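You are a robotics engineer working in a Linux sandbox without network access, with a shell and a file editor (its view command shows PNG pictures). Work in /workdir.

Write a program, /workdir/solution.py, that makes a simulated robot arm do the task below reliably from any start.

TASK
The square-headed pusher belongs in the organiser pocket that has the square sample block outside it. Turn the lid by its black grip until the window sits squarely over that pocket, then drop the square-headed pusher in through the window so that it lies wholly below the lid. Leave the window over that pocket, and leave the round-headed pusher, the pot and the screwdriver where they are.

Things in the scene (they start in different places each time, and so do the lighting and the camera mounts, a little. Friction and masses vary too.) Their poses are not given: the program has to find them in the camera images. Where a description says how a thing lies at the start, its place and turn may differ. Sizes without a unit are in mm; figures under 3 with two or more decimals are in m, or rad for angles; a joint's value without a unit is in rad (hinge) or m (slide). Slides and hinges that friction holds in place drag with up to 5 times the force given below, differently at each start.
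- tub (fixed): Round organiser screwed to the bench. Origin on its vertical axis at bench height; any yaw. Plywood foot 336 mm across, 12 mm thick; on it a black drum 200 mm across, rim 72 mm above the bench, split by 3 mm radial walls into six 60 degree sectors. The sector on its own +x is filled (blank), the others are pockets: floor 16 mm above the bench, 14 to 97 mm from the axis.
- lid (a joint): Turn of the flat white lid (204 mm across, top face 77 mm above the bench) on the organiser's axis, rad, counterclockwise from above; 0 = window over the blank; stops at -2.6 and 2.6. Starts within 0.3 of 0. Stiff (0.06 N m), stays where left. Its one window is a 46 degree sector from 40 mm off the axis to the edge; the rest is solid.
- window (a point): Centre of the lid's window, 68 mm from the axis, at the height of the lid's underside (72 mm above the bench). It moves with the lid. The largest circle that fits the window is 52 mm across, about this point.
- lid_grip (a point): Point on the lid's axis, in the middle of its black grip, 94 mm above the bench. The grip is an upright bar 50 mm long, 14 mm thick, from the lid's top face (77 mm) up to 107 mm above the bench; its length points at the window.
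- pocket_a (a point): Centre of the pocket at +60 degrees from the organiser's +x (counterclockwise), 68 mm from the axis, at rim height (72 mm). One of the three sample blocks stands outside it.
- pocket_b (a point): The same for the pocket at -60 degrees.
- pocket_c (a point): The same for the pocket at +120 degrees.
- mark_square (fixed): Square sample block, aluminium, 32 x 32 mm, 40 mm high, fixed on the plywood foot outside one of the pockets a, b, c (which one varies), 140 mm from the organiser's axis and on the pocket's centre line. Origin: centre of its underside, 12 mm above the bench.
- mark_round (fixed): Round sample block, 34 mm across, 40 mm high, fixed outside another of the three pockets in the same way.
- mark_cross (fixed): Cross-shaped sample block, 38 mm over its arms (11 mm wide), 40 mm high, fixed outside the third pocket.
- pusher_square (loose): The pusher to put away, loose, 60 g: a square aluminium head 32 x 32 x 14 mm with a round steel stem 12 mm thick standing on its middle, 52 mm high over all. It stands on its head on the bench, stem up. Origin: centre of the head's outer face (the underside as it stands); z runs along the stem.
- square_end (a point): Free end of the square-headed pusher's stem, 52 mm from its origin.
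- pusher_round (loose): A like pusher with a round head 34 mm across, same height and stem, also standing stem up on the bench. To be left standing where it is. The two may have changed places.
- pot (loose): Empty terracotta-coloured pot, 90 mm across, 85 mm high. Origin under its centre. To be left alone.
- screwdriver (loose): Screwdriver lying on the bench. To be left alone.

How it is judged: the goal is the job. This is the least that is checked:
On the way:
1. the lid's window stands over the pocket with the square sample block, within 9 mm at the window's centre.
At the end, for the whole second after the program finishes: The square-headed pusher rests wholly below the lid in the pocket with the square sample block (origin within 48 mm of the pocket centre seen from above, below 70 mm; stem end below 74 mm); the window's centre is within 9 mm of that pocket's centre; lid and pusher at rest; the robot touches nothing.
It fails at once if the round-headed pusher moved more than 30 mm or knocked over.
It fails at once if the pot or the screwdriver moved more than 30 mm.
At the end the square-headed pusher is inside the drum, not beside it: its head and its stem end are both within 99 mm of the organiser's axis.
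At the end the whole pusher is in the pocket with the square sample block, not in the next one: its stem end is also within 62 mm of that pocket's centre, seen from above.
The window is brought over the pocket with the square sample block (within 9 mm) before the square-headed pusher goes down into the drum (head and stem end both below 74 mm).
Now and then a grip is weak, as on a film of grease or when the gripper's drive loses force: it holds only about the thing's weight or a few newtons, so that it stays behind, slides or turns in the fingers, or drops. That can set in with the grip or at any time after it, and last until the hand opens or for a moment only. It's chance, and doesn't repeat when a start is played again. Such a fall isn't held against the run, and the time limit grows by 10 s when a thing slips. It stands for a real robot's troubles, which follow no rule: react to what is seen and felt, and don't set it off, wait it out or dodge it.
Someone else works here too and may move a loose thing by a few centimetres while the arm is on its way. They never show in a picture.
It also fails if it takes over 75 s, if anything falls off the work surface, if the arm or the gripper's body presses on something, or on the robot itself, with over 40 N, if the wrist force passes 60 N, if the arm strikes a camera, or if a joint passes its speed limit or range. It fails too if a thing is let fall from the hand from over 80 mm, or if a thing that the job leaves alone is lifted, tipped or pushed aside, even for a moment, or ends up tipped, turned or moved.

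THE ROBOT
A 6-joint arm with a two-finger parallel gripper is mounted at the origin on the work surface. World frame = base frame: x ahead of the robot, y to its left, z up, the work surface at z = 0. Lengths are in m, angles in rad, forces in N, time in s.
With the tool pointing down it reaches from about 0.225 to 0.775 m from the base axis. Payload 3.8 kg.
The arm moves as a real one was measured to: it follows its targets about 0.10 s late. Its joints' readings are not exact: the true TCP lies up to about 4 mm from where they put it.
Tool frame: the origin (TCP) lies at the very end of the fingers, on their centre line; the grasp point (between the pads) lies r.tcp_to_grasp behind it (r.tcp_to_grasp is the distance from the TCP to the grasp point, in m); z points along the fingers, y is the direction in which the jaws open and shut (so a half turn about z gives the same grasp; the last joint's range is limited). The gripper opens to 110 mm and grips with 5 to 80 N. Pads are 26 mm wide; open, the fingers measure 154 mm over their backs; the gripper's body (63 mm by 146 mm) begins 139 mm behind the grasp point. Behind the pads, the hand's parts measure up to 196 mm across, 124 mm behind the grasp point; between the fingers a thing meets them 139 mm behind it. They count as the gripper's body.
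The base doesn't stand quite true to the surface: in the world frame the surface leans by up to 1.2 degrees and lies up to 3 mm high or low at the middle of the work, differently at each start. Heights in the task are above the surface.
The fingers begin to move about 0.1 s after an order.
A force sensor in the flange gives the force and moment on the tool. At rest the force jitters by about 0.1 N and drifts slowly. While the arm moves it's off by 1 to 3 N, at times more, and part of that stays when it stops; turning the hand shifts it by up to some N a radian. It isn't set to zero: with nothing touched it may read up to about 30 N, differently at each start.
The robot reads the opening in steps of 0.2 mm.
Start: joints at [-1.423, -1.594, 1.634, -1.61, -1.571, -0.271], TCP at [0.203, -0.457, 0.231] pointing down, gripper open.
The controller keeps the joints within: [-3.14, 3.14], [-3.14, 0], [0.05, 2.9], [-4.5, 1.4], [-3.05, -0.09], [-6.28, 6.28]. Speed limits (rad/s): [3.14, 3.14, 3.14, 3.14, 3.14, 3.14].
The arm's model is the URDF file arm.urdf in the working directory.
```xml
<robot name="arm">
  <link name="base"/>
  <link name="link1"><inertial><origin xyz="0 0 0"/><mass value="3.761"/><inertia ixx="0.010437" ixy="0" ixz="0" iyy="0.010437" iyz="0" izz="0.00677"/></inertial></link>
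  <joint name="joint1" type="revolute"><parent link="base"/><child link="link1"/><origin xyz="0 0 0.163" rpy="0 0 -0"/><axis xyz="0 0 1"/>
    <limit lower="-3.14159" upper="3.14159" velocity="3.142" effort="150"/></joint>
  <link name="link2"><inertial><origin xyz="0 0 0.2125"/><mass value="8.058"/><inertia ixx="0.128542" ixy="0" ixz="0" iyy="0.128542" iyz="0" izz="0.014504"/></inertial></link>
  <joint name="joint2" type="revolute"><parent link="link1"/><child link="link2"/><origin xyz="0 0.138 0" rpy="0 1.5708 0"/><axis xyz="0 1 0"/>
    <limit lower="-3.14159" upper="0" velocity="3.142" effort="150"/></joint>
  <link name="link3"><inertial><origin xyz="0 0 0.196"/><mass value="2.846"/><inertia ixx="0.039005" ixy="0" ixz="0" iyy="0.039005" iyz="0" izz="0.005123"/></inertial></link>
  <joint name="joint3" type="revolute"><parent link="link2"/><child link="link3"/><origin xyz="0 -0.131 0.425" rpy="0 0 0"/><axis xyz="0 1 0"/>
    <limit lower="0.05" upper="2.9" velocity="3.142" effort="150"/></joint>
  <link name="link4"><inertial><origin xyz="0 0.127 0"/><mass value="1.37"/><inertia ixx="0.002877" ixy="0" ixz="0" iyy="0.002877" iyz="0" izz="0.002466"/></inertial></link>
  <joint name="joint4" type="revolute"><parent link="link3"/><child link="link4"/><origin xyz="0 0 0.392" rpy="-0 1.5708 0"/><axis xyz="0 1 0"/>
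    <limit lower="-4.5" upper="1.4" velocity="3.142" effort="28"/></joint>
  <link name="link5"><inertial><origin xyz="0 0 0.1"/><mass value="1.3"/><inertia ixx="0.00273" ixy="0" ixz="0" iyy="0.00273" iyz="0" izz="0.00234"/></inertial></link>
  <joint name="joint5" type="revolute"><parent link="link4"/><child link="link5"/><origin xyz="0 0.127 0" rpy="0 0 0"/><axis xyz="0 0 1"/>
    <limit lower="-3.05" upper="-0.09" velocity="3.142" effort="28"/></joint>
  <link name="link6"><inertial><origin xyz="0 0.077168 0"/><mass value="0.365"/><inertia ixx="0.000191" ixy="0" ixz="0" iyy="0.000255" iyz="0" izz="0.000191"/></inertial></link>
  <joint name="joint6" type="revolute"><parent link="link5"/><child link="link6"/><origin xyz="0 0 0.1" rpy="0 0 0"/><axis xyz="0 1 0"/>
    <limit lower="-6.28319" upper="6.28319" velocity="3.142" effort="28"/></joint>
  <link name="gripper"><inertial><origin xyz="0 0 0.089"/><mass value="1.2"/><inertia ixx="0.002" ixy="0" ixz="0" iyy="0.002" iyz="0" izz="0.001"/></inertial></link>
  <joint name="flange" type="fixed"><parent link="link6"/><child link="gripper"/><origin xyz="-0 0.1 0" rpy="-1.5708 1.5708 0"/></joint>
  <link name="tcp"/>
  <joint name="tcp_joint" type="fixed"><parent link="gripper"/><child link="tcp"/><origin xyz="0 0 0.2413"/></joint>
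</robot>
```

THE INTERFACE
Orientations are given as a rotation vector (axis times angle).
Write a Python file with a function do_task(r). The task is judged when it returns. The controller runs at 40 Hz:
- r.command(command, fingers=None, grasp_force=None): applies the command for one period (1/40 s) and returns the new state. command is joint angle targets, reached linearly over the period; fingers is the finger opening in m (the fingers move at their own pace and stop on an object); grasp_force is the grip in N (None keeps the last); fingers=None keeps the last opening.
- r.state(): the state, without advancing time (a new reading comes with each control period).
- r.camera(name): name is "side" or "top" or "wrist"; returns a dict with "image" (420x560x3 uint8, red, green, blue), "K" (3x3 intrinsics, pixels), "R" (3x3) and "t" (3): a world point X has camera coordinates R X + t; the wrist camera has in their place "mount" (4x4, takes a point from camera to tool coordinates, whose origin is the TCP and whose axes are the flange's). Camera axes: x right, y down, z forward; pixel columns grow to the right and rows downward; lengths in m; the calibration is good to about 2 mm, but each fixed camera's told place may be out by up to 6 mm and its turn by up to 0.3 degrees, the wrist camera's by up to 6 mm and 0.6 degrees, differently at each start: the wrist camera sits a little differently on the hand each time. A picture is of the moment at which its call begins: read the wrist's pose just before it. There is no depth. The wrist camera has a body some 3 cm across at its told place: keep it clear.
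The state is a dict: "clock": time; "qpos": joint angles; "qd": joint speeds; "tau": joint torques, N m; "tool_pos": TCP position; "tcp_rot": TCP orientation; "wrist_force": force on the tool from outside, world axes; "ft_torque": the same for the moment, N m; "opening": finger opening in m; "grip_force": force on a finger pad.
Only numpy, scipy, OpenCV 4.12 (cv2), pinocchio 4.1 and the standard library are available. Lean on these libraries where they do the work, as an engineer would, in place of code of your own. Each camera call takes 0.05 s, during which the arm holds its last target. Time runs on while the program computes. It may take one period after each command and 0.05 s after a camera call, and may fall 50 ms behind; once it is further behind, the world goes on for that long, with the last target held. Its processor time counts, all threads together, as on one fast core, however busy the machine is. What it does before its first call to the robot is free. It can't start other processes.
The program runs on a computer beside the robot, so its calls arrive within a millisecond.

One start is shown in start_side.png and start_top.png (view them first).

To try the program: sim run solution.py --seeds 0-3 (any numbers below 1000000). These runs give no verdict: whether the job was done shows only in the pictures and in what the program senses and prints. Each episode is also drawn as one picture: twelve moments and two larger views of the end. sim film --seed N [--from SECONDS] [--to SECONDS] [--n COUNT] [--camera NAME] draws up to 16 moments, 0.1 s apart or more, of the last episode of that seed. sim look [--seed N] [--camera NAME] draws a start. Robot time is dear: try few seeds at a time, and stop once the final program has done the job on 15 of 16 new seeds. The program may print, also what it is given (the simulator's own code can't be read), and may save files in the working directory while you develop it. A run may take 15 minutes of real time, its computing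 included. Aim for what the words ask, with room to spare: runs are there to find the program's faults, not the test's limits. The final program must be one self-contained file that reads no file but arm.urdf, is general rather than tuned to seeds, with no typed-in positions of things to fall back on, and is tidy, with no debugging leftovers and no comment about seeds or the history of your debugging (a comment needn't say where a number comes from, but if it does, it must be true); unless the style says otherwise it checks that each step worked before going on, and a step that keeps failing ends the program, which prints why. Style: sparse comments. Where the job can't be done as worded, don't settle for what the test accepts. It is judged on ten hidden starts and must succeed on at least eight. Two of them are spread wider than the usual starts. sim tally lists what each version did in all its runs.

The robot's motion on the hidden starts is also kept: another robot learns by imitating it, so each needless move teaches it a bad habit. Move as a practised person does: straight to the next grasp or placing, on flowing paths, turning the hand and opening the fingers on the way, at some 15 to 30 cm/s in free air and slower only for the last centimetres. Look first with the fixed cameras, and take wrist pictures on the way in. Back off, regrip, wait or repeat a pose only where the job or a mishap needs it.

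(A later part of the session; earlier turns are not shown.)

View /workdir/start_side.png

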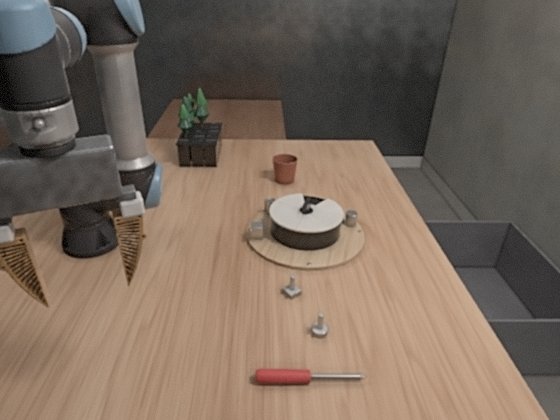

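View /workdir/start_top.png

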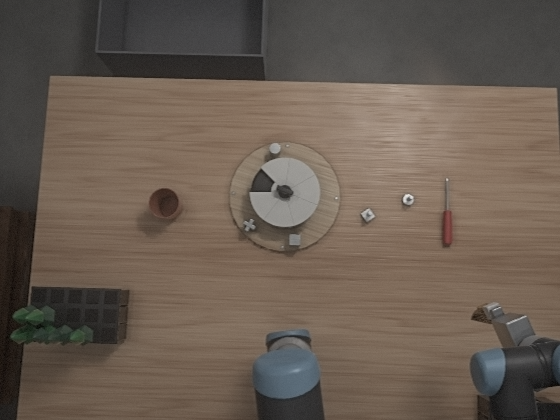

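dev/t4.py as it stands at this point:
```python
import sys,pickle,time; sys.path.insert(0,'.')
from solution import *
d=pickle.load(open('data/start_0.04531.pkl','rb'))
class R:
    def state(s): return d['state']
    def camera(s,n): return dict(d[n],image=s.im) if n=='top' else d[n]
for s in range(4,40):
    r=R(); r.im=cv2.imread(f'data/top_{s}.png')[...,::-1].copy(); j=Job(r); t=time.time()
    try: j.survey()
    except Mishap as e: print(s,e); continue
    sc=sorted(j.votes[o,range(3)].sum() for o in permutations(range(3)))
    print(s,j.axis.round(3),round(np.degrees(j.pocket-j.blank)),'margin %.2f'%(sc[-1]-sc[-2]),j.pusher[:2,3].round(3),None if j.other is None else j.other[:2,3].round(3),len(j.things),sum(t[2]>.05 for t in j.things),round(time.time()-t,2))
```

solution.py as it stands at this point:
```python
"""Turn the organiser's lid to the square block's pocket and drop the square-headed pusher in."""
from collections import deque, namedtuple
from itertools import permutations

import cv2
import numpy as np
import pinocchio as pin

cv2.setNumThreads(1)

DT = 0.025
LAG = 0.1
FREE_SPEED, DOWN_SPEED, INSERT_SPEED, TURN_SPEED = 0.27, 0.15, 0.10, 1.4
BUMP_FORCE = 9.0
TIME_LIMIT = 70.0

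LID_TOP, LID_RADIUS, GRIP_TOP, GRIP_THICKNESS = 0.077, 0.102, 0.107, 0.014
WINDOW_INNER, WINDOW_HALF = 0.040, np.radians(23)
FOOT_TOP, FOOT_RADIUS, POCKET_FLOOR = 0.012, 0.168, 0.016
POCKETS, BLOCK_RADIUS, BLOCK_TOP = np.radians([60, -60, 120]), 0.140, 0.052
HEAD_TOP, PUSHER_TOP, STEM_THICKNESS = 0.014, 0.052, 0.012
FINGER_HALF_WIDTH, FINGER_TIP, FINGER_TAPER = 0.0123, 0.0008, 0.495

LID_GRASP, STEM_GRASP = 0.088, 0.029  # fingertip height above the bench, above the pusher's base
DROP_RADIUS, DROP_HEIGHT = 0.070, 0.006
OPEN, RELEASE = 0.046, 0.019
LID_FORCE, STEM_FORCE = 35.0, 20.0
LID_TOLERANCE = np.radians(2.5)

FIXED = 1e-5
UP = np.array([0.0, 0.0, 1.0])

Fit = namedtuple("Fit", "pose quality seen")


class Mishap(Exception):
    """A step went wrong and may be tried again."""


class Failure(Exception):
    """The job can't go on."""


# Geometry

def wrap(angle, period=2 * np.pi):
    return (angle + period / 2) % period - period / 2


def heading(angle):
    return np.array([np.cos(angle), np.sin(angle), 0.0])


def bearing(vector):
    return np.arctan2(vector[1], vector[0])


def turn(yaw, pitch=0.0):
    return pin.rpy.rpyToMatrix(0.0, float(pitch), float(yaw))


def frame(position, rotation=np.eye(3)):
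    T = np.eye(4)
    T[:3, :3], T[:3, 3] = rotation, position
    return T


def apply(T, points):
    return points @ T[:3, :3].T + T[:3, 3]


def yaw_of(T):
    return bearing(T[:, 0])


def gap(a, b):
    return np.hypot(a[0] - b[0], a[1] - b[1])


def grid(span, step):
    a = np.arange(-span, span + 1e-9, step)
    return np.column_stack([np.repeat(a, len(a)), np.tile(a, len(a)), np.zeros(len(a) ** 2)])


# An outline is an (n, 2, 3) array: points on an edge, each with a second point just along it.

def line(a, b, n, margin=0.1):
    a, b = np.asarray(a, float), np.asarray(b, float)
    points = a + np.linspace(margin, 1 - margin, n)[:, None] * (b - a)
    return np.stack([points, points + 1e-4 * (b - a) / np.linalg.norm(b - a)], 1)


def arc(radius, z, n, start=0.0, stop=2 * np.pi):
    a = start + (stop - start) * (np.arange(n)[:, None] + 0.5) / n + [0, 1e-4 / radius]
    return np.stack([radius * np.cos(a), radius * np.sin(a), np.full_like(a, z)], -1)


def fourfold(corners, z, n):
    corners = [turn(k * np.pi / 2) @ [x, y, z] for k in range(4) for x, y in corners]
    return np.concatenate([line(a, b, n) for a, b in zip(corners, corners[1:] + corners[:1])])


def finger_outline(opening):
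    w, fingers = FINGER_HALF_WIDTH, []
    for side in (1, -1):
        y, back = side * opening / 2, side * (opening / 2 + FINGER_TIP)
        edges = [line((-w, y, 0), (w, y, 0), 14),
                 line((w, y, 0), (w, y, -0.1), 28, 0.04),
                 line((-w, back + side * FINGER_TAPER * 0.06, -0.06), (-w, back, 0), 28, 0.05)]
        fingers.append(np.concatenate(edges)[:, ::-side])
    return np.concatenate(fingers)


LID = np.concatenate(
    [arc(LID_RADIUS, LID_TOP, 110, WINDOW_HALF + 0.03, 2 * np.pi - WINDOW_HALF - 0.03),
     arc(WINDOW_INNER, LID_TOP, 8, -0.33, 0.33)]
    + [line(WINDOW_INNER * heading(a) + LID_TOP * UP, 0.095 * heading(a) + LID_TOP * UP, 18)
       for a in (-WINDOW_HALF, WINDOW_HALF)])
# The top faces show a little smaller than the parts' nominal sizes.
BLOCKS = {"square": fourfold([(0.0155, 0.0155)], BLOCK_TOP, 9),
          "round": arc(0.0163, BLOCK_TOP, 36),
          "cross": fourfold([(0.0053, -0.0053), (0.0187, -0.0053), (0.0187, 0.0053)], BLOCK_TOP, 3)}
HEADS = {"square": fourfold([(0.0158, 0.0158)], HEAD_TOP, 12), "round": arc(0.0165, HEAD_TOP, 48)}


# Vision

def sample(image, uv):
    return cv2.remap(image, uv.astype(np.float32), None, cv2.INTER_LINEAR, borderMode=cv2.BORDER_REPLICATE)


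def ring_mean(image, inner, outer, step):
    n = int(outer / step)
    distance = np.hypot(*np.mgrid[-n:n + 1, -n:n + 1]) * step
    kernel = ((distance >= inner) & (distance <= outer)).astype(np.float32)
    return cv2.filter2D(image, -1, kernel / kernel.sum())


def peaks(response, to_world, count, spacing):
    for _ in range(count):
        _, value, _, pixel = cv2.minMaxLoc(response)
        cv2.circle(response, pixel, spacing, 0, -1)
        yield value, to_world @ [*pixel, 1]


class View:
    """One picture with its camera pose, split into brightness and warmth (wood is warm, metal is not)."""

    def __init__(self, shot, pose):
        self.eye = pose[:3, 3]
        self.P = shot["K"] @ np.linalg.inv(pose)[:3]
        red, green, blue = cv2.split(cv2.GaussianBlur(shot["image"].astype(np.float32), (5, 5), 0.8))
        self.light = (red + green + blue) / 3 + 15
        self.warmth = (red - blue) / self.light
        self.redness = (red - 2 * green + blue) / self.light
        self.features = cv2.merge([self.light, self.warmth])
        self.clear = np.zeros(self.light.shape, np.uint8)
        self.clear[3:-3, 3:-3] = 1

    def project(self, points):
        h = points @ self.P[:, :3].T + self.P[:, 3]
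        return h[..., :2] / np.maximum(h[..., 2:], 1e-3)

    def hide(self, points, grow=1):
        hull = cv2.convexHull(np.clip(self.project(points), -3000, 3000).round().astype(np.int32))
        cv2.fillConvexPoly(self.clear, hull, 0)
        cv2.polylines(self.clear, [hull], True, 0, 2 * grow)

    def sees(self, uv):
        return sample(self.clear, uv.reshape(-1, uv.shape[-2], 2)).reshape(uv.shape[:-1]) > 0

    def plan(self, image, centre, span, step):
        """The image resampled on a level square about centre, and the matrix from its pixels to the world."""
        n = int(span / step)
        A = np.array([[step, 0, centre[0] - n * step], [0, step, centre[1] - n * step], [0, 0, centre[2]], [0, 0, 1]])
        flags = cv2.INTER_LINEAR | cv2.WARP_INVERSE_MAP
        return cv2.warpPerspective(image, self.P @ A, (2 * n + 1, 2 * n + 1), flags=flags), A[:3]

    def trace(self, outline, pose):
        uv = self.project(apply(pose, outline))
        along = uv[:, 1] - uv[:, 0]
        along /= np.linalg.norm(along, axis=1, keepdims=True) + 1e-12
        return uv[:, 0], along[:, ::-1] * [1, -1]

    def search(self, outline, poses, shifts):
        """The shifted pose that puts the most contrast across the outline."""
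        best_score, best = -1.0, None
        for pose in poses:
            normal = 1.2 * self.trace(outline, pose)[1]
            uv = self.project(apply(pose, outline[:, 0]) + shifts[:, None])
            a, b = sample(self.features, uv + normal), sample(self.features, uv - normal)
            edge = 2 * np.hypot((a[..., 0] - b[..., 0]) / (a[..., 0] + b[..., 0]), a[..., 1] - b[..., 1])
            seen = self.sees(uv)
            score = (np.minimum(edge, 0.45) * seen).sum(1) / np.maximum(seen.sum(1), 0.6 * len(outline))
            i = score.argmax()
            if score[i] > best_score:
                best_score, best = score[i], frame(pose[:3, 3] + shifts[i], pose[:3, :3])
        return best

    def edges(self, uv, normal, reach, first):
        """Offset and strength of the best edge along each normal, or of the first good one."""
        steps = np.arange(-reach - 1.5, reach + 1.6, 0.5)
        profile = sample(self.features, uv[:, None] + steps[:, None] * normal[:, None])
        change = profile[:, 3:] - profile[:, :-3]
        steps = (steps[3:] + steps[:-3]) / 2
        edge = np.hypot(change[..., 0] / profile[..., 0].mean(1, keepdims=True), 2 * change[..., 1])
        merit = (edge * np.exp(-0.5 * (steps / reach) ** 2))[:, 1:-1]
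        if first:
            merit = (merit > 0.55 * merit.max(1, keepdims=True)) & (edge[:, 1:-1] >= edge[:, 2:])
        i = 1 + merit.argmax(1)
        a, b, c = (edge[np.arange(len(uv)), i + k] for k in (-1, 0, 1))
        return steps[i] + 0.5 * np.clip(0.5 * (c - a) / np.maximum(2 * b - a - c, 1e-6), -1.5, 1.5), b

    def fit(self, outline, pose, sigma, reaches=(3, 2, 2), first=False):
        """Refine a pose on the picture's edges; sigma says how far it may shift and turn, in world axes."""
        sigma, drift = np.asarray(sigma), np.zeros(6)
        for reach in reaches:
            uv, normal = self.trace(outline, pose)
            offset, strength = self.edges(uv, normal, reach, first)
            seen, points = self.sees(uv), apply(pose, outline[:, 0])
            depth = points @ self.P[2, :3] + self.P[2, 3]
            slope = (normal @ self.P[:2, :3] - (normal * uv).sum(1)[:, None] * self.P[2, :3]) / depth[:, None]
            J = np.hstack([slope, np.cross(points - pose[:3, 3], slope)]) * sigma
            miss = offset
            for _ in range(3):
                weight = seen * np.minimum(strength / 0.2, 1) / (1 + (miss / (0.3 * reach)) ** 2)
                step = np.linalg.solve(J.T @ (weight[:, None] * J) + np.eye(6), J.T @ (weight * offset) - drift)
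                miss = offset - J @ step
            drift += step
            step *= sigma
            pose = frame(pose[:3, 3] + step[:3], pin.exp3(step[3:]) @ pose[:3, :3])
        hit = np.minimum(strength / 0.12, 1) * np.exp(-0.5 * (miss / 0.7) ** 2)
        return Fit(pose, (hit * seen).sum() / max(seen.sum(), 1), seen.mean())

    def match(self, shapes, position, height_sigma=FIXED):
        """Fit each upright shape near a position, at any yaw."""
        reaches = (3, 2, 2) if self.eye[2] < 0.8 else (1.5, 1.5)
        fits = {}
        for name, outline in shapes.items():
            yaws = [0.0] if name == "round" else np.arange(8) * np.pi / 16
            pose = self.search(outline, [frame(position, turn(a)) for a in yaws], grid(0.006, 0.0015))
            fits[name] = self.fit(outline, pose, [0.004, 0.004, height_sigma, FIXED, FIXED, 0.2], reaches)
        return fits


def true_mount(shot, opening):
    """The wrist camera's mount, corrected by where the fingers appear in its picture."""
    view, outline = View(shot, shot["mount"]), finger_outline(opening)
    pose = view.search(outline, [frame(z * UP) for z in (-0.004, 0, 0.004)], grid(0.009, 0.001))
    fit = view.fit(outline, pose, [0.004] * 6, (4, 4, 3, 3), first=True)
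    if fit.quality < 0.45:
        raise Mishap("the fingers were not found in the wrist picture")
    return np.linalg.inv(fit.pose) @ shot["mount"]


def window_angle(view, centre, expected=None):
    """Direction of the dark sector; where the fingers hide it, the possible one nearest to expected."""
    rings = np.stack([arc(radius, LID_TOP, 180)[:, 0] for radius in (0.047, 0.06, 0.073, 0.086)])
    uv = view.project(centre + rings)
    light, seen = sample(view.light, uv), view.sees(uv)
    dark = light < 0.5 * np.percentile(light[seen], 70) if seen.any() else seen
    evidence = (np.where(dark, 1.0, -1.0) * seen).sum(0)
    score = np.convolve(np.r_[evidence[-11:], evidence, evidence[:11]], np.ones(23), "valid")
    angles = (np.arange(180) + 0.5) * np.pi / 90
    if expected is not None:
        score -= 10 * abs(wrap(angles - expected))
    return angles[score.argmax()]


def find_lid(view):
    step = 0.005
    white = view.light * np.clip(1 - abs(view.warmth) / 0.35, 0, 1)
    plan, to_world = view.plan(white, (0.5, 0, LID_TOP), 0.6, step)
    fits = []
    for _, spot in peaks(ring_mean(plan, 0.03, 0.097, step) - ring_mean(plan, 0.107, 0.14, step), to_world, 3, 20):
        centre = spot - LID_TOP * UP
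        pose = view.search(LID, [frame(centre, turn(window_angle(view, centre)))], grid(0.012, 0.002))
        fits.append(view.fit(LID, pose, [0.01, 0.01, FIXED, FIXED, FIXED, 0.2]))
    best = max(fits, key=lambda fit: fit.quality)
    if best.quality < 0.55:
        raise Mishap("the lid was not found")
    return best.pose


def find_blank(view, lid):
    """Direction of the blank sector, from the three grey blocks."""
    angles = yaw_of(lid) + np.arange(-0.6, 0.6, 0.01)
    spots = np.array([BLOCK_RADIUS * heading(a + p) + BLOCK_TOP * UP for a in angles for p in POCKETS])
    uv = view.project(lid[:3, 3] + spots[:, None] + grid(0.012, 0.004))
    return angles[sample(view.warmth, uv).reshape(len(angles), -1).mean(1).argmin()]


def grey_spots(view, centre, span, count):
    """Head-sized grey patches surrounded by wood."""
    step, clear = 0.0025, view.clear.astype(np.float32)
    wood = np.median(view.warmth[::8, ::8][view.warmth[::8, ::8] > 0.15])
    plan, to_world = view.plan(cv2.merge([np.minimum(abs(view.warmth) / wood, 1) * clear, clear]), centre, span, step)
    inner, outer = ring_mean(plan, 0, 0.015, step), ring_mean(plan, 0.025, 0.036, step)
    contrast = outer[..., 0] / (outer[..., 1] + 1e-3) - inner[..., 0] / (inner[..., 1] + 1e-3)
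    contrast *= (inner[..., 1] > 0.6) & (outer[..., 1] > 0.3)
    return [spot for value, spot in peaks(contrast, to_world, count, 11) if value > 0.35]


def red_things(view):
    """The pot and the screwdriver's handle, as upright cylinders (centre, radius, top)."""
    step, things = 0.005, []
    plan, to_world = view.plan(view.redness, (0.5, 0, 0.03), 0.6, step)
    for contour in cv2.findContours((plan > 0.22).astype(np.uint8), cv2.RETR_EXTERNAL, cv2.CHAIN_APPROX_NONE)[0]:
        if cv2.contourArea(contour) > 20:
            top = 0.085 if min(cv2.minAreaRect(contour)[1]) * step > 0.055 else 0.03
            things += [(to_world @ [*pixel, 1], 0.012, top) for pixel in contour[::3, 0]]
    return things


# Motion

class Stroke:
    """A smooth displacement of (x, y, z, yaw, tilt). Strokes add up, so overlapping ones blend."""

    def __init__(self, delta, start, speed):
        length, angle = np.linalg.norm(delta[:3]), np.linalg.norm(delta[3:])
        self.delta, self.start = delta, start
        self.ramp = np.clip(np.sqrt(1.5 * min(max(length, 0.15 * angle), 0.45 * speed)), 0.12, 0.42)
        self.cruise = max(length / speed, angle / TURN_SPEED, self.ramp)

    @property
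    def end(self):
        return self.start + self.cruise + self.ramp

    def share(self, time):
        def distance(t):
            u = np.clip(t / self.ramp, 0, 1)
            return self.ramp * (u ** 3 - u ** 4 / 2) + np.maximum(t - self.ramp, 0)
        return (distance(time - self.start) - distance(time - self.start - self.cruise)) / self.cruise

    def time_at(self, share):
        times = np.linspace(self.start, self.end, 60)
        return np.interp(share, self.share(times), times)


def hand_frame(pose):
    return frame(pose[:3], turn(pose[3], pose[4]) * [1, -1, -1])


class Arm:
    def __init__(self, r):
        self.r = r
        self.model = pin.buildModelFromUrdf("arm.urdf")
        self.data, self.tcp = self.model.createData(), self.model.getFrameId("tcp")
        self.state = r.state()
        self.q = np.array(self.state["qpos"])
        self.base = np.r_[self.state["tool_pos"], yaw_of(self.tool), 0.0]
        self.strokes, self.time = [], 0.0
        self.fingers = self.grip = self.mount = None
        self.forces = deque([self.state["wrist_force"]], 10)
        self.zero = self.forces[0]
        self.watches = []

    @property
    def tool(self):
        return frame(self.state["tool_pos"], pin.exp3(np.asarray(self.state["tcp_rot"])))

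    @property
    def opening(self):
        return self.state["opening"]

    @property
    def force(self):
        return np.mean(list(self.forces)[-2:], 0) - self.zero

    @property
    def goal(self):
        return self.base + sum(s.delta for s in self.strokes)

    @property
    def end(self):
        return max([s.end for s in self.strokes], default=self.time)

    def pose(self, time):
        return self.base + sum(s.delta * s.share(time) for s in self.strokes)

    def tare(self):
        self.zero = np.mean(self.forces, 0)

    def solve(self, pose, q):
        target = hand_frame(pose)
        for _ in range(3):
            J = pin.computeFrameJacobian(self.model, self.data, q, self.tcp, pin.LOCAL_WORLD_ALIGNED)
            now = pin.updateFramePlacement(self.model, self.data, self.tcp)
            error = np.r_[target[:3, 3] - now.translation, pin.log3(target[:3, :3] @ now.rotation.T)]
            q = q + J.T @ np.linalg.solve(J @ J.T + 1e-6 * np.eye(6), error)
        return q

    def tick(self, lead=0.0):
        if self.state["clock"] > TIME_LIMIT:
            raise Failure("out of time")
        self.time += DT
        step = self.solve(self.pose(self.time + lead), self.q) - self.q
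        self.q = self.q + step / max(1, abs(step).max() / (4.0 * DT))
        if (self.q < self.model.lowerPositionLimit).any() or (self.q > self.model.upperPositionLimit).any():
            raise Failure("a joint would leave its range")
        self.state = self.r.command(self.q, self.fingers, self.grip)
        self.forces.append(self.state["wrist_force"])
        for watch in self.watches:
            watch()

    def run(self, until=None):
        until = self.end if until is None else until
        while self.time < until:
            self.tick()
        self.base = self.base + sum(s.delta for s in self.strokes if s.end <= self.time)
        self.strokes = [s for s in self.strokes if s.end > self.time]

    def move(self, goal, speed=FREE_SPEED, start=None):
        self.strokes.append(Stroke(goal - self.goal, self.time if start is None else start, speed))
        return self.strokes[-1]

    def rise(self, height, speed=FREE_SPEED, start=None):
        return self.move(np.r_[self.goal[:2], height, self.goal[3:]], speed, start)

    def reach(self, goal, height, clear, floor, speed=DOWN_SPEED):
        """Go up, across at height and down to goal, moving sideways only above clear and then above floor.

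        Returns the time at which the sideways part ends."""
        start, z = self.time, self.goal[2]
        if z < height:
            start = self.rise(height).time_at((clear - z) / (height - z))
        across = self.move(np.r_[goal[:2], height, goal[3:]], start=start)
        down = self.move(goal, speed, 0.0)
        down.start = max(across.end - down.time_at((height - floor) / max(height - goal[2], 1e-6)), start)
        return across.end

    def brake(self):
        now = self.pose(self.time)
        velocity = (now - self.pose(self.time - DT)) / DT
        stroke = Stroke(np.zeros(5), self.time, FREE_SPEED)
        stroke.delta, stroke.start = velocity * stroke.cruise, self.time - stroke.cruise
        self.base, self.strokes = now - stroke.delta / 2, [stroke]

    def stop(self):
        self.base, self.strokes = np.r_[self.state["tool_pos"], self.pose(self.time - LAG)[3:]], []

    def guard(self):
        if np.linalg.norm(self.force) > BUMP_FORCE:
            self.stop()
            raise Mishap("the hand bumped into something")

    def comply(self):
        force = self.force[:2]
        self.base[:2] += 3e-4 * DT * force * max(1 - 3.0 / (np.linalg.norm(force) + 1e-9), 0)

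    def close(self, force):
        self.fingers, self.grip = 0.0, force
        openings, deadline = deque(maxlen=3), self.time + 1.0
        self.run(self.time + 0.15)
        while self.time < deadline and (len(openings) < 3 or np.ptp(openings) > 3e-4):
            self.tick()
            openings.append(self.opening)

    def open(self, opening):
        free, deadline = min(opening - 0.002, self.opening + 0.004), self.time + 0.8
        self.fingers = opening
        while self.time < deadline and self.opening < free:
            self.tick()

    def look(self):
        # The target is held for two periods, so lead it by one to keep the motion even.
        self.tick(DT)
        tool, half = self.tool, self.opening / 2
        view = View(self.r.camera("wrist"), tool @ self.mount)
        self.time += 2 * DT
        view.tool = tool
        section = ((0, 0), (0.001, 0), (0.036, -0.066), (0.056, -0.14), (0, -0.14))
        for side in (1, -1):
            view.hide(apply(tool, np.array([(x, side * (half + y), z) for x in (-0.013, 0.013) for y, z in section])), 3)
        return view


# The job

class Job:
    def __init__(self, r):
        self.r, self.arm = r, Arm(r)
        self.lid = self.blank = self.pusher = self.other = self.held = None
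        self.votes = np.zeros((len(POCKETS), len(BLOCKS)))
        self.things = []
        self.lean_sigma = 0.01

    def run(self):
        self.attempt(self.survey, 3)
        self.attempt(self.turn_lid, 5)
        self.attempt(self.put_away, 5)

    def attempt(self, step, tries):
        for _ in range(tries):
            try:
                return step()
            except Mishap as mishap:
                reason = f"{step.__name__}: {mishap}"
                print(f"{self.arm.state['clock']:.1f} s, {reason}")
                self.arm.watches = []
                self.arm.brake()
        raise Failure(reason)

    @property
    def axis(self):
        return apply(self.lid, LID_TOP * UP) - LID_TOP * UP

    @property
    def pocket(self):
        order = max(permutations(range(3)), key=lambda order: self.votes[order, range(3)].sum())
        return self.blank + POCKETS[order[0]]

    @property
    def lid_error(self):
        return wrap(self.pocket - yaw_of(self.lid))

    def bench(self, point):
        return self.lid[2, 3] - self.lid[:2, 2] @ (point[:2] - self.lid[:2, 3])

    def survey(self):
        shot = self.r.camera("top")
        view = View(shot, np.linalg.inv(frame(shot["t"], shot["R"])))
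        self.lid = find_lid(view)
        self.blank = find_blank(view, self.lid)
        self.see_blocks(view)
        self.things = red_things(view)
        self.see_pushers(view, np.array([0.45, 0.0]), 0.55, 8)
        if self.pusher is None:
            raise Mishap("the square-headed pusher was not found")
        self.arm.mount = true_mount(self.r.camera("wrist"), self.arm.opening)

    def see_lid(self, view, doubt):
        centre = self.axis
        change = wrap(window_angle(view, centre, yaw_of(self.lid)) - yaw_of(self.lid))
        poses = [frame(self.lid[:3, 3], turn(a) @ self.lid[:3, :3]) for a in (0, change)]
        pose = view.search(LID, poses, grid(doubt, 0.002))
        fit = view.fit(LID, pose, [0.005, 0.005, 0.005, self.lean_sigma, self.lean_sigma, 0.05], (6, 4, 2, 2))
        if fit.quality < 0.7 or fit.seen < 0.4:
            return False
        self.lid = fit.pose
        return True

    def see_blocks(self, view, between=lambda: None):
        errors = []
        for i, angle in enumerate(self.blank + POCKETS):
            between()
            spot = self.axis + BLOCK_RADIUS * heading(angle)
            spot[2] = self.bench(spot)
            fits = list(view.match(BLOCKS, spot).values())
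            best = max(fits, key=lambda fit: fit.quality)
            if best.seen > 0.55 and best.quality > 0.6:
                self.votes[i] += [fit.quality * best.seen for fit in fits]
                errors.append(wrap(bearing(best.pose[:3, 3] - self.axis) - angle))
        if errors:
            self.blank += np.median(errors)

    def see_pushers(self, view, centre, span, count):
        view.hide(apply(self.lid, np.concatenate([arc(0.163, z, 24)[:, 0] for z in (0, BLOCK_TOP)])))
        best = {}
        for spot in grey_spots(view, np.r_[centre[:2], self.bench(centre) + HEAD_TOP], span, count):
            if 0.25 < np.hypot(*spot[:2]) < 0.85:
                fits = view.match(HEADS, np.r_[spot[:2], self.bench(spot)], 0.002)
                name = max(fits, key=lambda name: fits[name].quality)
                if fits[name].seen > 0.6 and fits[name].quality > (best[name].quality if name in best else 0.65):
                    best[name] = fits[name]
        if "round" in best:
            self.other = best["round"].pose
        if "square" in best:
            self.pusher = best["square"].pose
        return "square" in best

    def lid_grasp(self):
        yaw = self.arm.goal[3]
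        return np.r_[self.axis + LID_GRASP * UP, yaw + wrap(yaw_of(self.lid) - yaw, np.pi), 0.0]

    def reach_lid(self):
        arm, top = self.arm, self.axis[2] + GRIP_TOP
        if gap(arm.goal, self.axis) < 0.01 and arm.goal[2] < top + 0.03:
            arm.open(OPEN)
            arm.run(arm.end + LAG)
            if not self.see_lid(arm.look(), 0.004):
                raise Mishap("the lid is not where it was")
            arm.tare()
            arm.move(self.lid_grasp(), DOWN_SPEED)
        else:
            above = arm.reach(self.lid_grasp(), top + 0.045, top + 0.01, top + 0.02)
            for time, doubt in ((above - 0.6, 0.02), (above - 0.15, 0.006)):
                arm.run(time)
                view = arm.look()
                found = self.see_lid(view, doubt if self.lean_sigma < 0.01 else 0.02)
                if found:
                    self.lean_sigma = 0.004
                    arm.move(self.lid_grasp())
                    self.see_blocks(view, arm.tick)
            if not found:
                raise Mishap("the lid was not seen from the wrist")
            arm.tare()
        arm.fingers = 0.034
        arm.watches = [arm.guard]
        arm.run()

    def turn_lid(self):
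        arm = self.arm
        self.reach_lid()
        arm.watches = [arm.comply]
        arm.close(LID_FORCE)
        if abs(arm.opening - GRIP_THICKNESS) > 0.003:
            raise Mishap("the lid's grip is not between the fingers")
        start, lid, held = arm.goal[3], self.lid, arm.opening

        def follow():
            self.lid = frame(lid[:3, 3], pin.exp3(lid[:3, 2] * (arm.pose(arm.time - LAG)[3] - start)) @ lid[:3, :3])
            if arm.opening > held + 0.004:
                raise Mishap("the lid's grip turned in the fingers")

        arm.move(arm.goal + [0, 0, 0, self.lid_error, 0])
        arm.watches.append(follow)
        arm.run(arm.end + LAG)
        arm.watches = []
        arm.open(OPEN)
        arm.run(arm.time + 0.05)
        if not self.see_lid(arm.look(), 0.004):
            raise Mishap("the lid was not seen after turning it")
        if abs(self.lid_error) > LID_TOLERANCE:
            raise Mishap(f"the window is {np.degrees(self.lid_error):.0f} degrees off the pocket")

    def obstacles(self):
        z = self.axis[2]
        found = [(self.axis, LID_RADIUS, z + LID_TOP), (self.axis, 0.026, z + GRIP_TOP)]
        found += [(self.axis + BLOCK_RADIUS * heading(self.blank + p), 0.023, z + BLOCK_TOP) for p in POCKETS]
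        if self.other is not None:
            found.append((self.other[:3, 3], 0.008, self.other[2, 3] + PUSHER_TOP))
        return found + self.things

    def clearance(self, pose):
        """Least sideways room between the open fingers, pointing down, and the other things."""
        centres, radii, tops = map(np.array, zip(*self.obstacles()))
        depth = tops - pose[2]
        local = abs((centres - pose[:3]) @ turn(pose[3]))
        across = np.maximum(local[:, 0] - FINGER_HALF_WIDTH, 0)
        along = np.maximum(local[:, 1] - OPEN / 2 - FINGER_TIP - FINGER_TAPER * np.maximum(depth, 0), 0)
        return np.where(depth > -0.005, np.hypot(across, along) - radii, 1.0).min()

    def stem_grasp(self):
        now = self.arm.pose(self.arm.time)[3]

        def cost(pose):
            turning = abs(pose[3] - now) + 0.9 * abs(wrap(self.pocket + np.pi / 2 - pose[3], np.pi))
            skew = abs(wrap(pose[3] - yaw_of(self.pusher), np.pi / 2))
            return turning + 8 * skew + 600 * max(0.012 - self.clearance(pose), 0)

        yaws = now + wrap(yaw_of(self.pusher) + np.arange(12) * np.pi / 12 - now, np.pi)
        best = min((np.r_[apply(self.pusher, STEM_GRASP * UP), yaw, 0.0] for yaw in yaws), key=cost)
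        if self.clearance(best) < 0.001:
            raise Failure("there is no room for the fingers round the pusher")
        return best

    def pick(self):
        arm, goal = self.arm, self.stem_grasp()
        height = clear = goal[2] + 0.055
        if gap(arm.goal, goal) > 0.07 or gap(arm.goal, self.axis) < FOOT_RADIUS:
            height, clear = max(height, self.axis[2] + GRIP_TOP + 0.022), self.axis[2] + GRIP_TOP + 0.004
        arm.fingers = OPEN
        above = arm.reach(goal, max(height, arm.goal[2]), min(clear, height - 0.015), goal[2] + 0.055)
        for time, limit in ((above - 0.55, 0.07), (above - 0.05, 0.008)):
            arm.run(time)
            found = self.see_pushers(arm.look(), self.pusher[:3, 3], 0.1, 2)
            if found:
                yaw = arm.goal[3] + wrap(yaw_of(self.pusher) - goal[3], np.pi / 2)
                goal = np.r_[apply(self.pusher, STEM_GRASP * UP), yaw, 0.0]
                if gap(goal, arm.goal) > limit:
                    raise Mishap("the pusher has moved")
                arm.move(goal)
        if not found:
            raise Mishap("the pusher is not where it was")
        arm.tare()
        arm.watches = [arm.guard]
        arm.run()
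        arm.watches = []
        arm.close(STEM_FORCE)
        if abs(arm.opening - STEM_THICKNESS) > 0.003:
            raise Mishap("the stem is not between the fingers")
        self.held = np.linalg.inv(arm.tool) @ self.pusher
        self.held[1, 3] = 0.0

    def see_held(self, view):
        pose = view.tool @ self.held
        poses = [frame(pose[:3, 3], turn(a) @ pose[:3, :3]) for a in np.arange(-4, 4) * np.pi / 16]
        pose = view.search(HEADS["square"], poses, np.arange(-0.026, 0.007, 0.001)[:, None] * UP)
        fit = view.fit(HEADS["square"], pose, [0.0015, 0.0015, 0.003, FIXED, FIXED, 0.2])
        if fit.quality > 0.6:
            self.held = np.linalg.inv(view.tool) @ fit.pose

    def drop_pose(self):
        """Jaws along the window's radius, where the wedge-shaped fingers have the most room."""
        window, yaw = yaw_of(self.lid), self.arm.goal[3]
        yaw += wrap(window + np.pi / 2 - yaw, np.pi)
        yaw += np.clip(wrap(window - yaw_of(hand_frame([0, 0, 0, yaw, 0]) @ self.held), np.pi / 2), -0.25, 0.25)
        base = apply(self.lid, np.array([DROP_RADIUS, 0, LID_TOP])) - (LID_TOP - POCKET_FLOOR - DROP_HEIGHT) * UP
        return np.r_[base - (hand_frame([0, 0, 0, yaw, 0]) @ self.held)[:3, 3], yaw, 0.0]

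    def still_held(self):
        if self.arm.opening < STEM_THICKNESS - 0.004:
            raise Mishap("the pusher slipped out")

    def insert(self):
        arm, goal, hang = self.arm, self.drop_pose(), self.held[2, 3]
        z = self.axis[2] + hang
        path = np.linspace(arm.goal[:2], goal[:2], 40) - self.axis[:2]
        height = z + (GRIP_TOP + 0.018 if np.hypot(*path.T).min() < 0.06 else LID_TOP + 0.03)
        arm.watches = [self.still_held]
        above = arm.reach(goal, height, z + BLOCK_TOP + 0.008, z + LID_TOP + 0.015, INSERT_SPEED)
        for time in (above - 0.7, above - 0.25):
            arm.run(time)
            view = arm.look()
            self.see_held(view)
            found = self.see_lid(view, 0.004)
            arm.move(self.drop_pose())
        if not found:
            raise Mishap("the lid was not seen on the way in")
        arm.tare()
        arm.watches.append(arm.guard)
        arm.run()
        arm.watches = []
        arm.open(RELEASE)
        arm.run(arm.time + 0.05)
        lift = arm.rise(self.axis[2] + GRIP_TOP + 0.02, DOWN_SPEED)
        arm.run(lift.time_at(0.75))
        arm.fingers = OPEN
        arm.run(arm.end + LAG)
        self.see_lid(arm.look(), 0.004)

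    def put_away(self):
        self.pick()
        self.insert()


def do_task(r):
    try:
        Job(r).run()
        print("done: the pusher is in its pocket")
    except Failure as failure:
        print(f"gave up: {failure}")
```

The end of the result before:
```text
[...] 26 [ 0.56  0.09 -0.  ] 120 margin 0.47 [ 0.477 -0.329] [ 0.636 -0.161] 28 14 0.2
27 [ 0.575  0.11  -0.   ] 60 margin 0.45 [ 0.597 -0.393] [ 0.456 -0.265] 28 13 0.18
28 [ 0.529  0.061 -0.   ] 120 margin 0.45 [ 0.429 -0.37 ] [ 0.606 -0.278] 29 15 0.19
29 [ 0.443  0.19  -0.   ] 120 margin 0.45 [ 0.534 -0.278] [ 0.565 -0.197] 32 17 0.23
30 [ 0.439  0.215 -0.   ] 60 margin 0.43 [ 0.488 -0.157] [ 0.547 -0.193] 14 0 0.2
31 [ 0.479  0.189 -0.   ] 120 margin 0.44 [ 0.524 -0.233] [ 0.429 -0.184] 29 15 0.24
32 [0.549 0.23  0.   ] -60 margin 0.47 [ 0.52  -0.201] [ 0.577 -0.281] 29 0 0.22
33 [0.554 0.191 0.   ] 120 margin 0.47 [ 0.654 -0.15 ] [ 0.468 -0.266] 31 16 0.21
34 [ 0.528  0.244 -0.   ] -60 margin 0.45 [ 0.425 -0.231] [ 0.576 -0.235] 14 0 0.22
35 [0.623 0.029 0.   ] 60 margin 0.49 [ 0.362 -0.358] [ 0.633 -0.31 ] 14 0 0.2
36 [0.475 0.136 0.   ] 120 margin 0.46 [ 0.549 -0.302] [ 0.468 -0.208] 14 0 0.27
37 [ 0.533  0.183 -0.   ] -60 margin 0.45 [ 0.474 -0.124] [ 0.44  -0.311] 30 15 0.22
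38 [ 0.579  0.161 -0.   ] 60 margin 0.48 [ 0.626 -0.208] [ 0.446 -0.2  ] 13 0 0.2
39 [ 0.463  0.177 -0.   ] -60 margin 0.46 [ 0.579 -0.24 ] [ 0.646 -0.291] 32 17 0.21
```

```bash
cd /workdir; cat > dev/t5.py <<'E'
import sys,pickle,time; sys.path.insert(0,'.')
from solution import *
c=pickle.load(open('data/start_0.04531.pkl','rb'))['top']; o=[]
for s in (11,9,10,32):
    v=View(dict(c,image=cv2.imread(f'data/top_{s}.png')[...,::-1].copy()),np.linalg.inv(frame(c['t'],c['R'])))
    lid=find_lid(v); print(s,lid[:3,3],v.fit(LID,lid,[.01,.01,.1,FIXED,FIXED,.1]).pose[2,3], 'lid warmth',sample(v.warmth,v.project(apply(lid,arc(.07,.077,8)[:,0]))[None]).round(2))
    v.hide(apply(lid, np.concatenate([arc(0.163, z, 24)[:, 0] for z in (0, BLOCK_TOP)])))
    for p in grey_spots(v,np.array([.45,0,.014]),.55,8): print(p.round(3),[round(f.quality,2) for f in v.match(HEADS,p*[1,1,0],.002).values()])
    im=cv2.imread(f'data/top_{s}.png')
    o.append(np.hstack([im,cv2.cvtColor(np.clip(v.redness*600+60,0,255).astype(np.uint8),cv2.COLOR_GRAY2BGR),cv2.cvtColor(np.clip(v.warmth*250+60,0,255).astype(np.uint8),cv2.COLOR_GRAY2BGR)]))
cv2.imwrite('pics/m.png',np.vstack(o))
E
python3 dev/t5.py
```

View /workdir/pics/m.png

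```text
11 [ 5.11554811e-01  1.90342291e-01 -6.60968122e-08] -0.03007751248664188 lid warmth [[0.05 0.03 0.03 0.03 0.03 0.03 0.03 0.03]]
[ 0.352 -0.27   0.014] [np.float64(0.81), np.float64(0.86)]
[ 0.605 -0.29   0.014] [np.float64(0.65), np.float64(0.88)]
[ 0.077 -0.55   0.014] [np.float64(0.34), np.float64(0.36)]
[-0.043 -0.55   0.014] [np.float64(0.42), np.float64(0.37)]
[0.027 0.052 0.014] [np.float64(0.54), np.float64(0.48)]
[0.165 0.508 0.014] [np.float64(0.55), np.float64(0.4)]
[ 0.05  -0.08   0.014] [np.float64(0.43), np.float64(0.42)]
[ 0.16  -0.047  0.014] [np.float64(0.5), np.float64(0.4)]
9 [ 5.45163846e-01  2.09963902e-02 -6.79586301e-08] -0.02601172431456062 lid warmth [[0.03 0.03 0.03 0.03 0.03 0.03 0.03 0.03]]
[ 0.422 -0.185  0.014] [np.float64(0.95), np.float64(0.73)]
[ 0.65  -0.168  0.014] [np.float64(0.65), np.float64(0.83)]
[-0.06  -0.425  0.014] [np.float64(0.48), np.float64(0.45)]
[-0.053 -0.49   0.014] [np.float64(0.24), np.float64(0.3)]
[0.012 0.07  0.014] [np.float64(0.5), np.float64(0.48)]
[ 0.037 -0.078  0.014] [np.float64(0.38), np.float64(0.48)]
[0.272 0.52  0.014] [np.float64(0.51), np.float64(0.4)]
[-0.043 -0.55   0.014] [np.float64(0.25), np.float64(0.39)]
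10 [ 5.82232446e-01  9.40674508e-02 -6.36400199e-08] -0.014622167032262618 lid warmth [[0.03 0.01 0.01 0.01 0.01 0.01 0.01 0.03]]
[ 0.557 -0.24   0.014] [np.float64(0.92), np.float64(0.86)]
[ 0.495 -0.248  0.014] [np.float64(0.61), np.float64(0.91)]
[ 0.265 -0.533  0.014] [np.float64(0.52), np.float64(0.45)]
[1.    0.172 0.014] [np.float64(0.2), np.float64(0.31)]
[1.    0.125 0.014] [np.float64(0.2), np.float64(0.27)]
[-0.06  -0.448  0.014] [np.float64(0.46), np.float64(0.39)]
[1.    0.225 0.014] [np.float64(0.27), np.float64(0.32)]
[0.202 0.55  0.014] [np.float64(0.51), np.float64(0.41)]
32 [5.49144540e-01 2.29504418e-01 3.40039004e-08] 0.005964734056002165 lid warmth [[0.03 0.03 0.03 0.03 0.03 0.03 0.03 0.05]]
[ 0.52  -0.2    0.014] [np.float64(0.99), np.float64(0.79)]
[ 0.575 -0.28   0.014] [np.float64(0.76), np.float64(0.98)]
[1.    0.137 0.014] [np.float64(0.51), np.float64(0.42)]
[ 1.    -0.55   0.014] [np.float64(0.3), np.float64(0.27)]
[ 1.    -0.52   0.014] [np.float64(0.32), np.float64(0.28)]
[ 1.    -0.485  0.014] [np.float64(0.29), np.float64(0.24)]
[0.035 0.08  0.014] [np.float64(0.38), np.float64(0.4)]
[1.    0.27  0.014] [np.float64(0.35), np.float64(0.31)]
```

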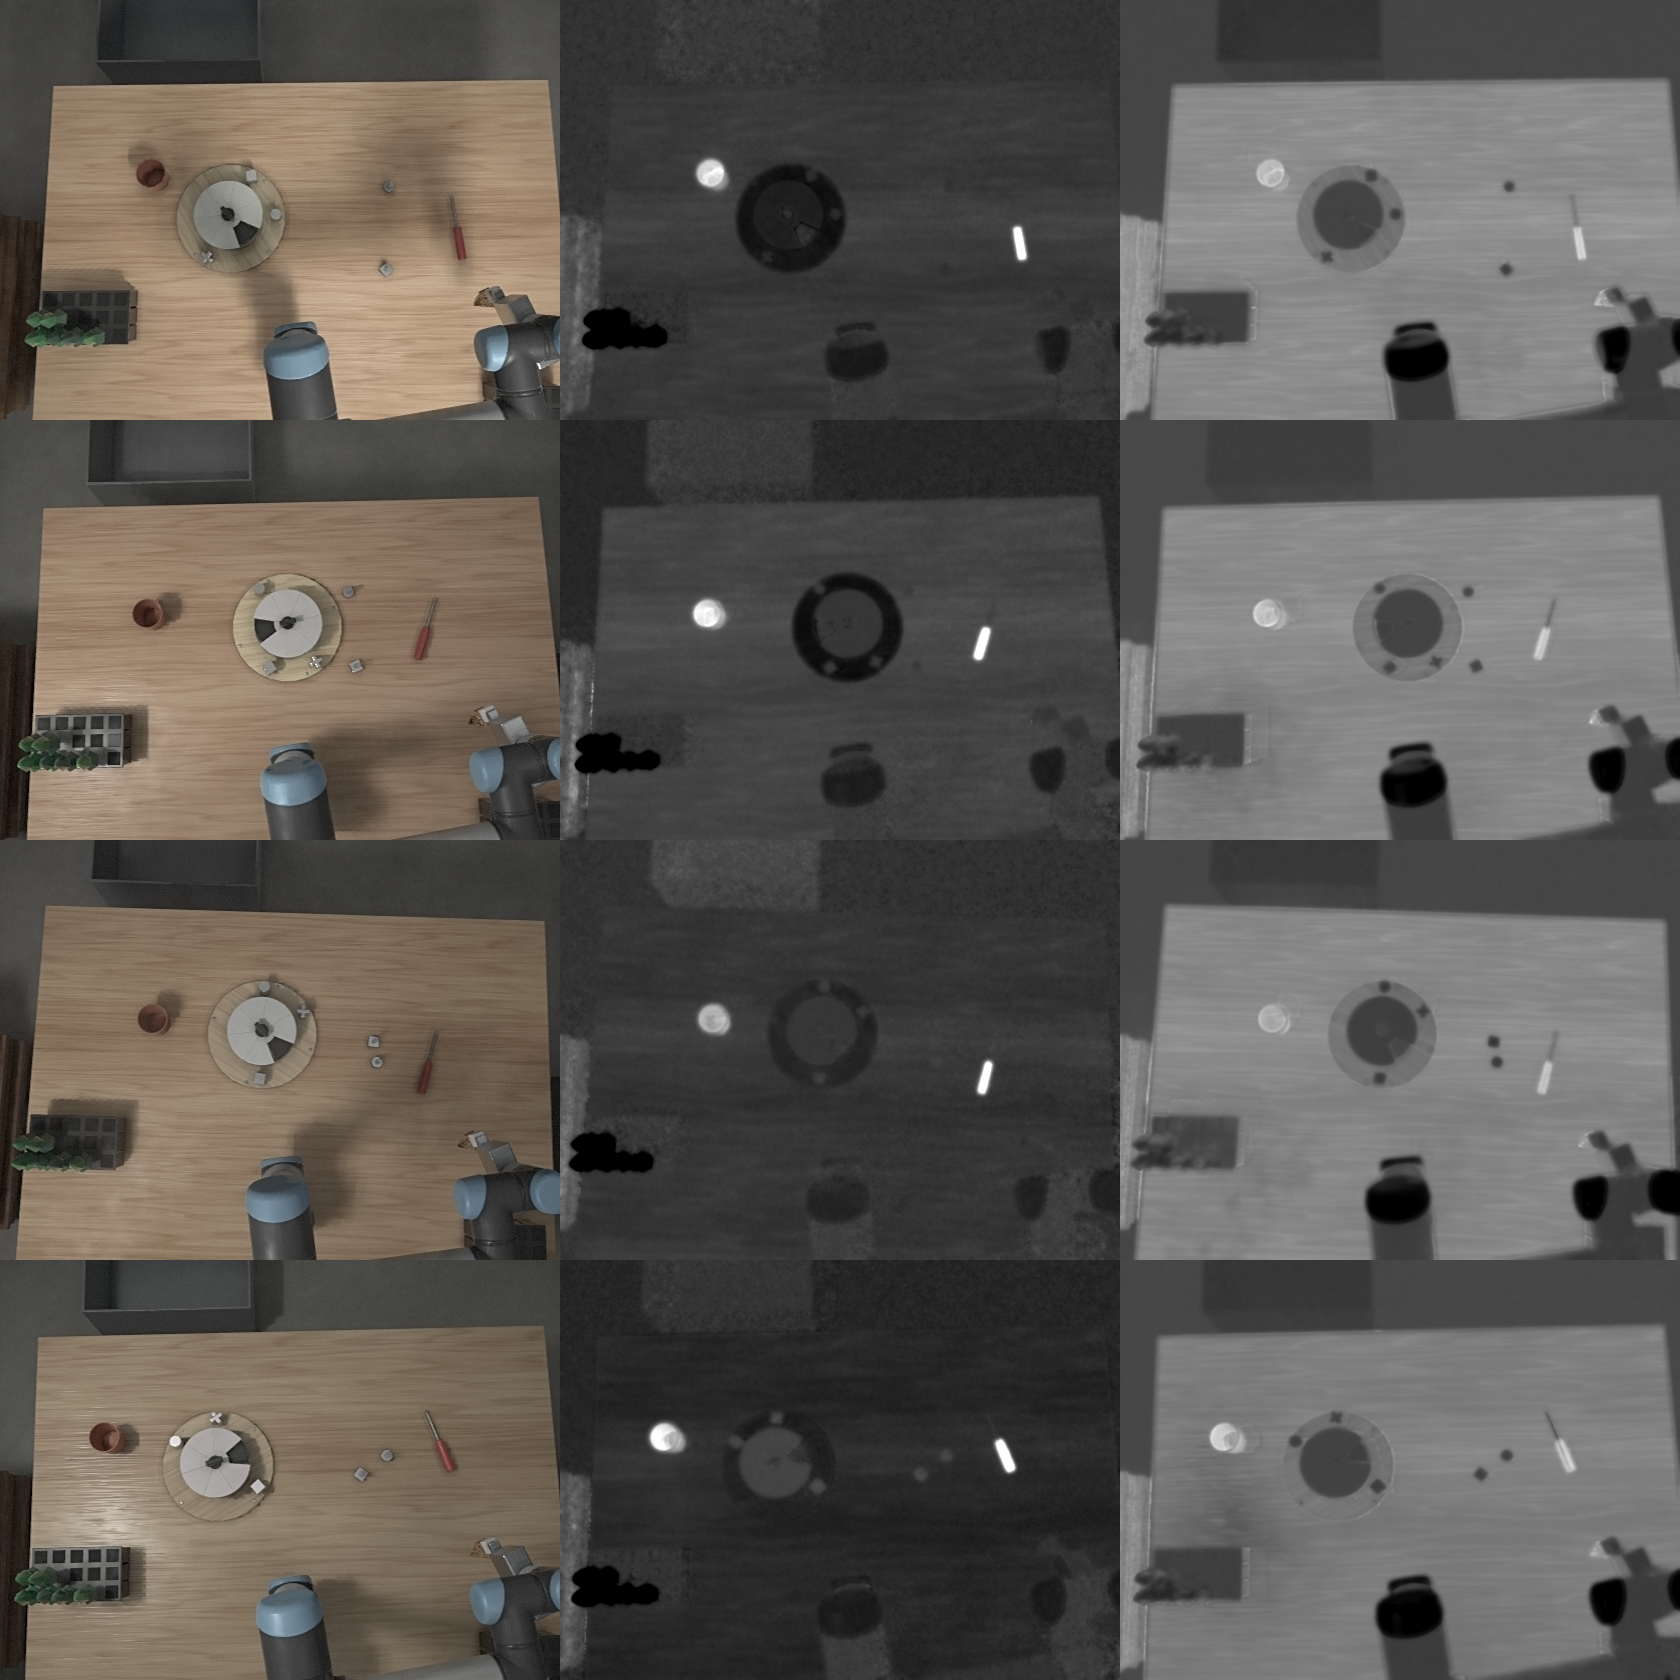

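```bash
cd /workdir; python3 - <<'E'
s=open('solution.py').read()
a=s.index("        best = {}\n        for spot in grey_spots"); b=s.index("    def lid_grasp")
s=s[:a]+'''        heads = []
        for spot in grey_spots(view, np.r_[centre[:2], self.bench(centre) + HEAD_TOP], span, count):
            if 0.25 < np.hypot(*spot[:2]) < 0.85:
                square, circle = view.match(HEADS, np.r_[spot[:2], self.bench(spot)], 0.002).values()
                if square.seen > 0.6 and max(square.quality, circle.quality) > 0.65:
                    heads.append((square, circle))
        heads = sorted(heads, key=lambda fits: max(fit.quality for fit in fits))[-2:]
        heads.sort(key=lambda fits: fits[0].quality - fits[1].quality)
        found = len(heads) == 2 or (len(heads) == 1 and heads[0][0].quality > heads[0][1].quality)
        if found:
            self.pusher = heads.pop()[0].pose
        if heads:
            other = heads[0][1].pose
            if self.other is not None and self.pusher is not None and gap(other[:, 3], self.pusher[:, 3]) < 0.02:
                self.pusher = self.other
            self.other = other
        return found

'''+s[b:]
s=s.replace("""    for contour in cv2.findContours((plan > 0.22).astype(np.uint8), cv2""","""    red = (plan > np.median(plan) + 0.13).astype(np.uint8)
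    for contour in cv2.findContours(red, cv2""")
open('solution.py','w').write(s)
E
python3 dev/t4.py | awk '{print}' | sed -n '6,9p;29p'; sim run dev/rec.py --seeds 0-1
```

```text
9 [ 0.545  0.021 -0.   ] 60 margin 0.08 [ 0.424 -0.184] [ 0.651 -0.166] 32 17 0.24
10 [ 0.582  0.094 -0.   ] -60 margin 0.31 [ 0.558 -0.241] [ 0.496 -0.249] 33 18 0.23
11 [ 0.512  0.19  -0.   ] 120 margin 0.47 [ 0.354 -0.272] [ 0.604 -0.289] 32 17 0.27
12 [ 0.547  0.176 -0.   ] 60 margin 0.37 [ 0.468 -0.291] [ 0.658 -0.196] 34 18 0.26
32 [0.549 0.23  0.   ] -60 margin 0.47 [ 0.52  -0.201] [ 0.577 -0.281] 34 18 0.18
seed 0: ran (13.1 s)
  peaks (forces smoothed over 0.04 s; joint_speed as a share of its limit): {'wrist_N': 5.32, 'joint_speed': 0.44}
  printed:
      0.00 see_pushers ->True (array([ 579.4, -204.1,    0. ]), '70.0') (111 ms)
      2.38 see_lid ->True (array([586.7,  59.4,   0.2]), 'err -62.0', array([ 0.36, -0.52])) (20 ms)
      2.83 see_lid ->True (array([587. ,  58.9,   0.4]), 'err -61.5', array([ 0.35, -0.53])) (8 ms)
      5.15 see_lid ->True (array([587.8,  59.6,   0.4]), 'err -0.6', array([ 0.41, -0.54])) (7 ms)
      6.35 see_pushers ->True (array([ 574.3, -202.7,   -2.9]), '72.9') (15 ms)
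      6.85 see_pushers ->True (array([ 574. , -202.7,   -2.5]), '72.5') (16 ms)
      9.10 see_held -> (array([ 0.2,  0.4, 31.7]), '1.3') (8 ms)
      9.10 see_lid ->True (array([586.8,  59.1,   0.2]), 'err -0.5', array([ 0.46, -0.49])) (8 ms)
      9.55 see_held -> (array([ 0.2,  0.4, 31.7]), '1.3') (4 ms)
      9.55 see_lid ->True (array([587.3,  58.4,   0.1]), 'err -0.8', array([ 0.45, -0.5 ])) (7 ms)
      11.75 see_lid ->True (array([587.3,  58.5,   0.5]), 'err -0.4', array([ 0.29, -0.47])) (7 ms)
    done: the pusher is in its pocket
    votes [[1.3, 1.9, 0.6], [1.5, 1.0, 0.7], [1.4, 1.1, 2.8]]
    KEY 0.04531
seed 1: ran (14.22 s)
  peaks (forces smoothed over 0.04 s; joint_speed as a share of its limit): {'wrist_N': 6.7, 'joint_speed': 0.5}
  printed:
      0.00 see_pushers ->True (array([ 525.9, -176.2,   -0.1]), '4.9') (127 ms)
      2.80 see_lid ->True (array([635.4, 169.6,  -5.2]), 'err 70.4', array([ 0.85, -0.13])) (25 ms)
      3.25 see_lid ->True (array([635.7, 169.2,  -4.8]), 'err 70.1', array([ 0.92, -0.09])) (11 ms)
      5.67 see_lid ->True (array([636. , 168.3,  -4.5]), 'err 0.3', array([ 0.96, -0.08])) (8 ms)
      7.25 see_pushers ->False (array([ 525.9, -176.2,   -0.1]), '4.9') (15 ms)
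      7.75 see_pushers ->True (array([ 528.2, -185.3,   -4.3]), '4.2') (20 ms)
    7.8 s, put_away: the pusher has moved
      7.83 see_pushers ->True (array([ 528.3, -185.4,   -3.8]), '4.3') (12 ms)
      8.03 see_pushers ->True (array([ 528.2, -185.2,   -4. ]), '4.2') (16 ms)
      10.35 see_held -> (array([ 0.8,  0.1, 30.9]), '1.3') (8 ms)
      10.35 see_lid ->True (array([635.2, 169.3,  -3.9]), 'err 0.6', array([0.96, 0.03])) (3 ms)
      10.80 see_held -> (array([ 0.6,  0.7, 44.7]), '-0.3') (4 ms)
      10.80 see_lid ->True (array([635.2, 169. ,  -4.2]), 'err 0.4', array([0.96, 0.06])) (4 ms)
      12.88 see_lid ->True (array([635.7, 169.4,  -4.9]), 'err 0.5', array([0.98, 0.06])) (11 ms)
    done: the pusher is in its pocket
    votes [[1.8, 1.2, 0.7], [0.7, 0.5, 0.8], [1.6, 2.8, 0.9]]
    KEY 0.06804
seed 0 drawn, picture: /workdir/pics/film_9_0.png
seed 1 drawn, picture: /workdir/pics/film_9_1.png
2 run
```

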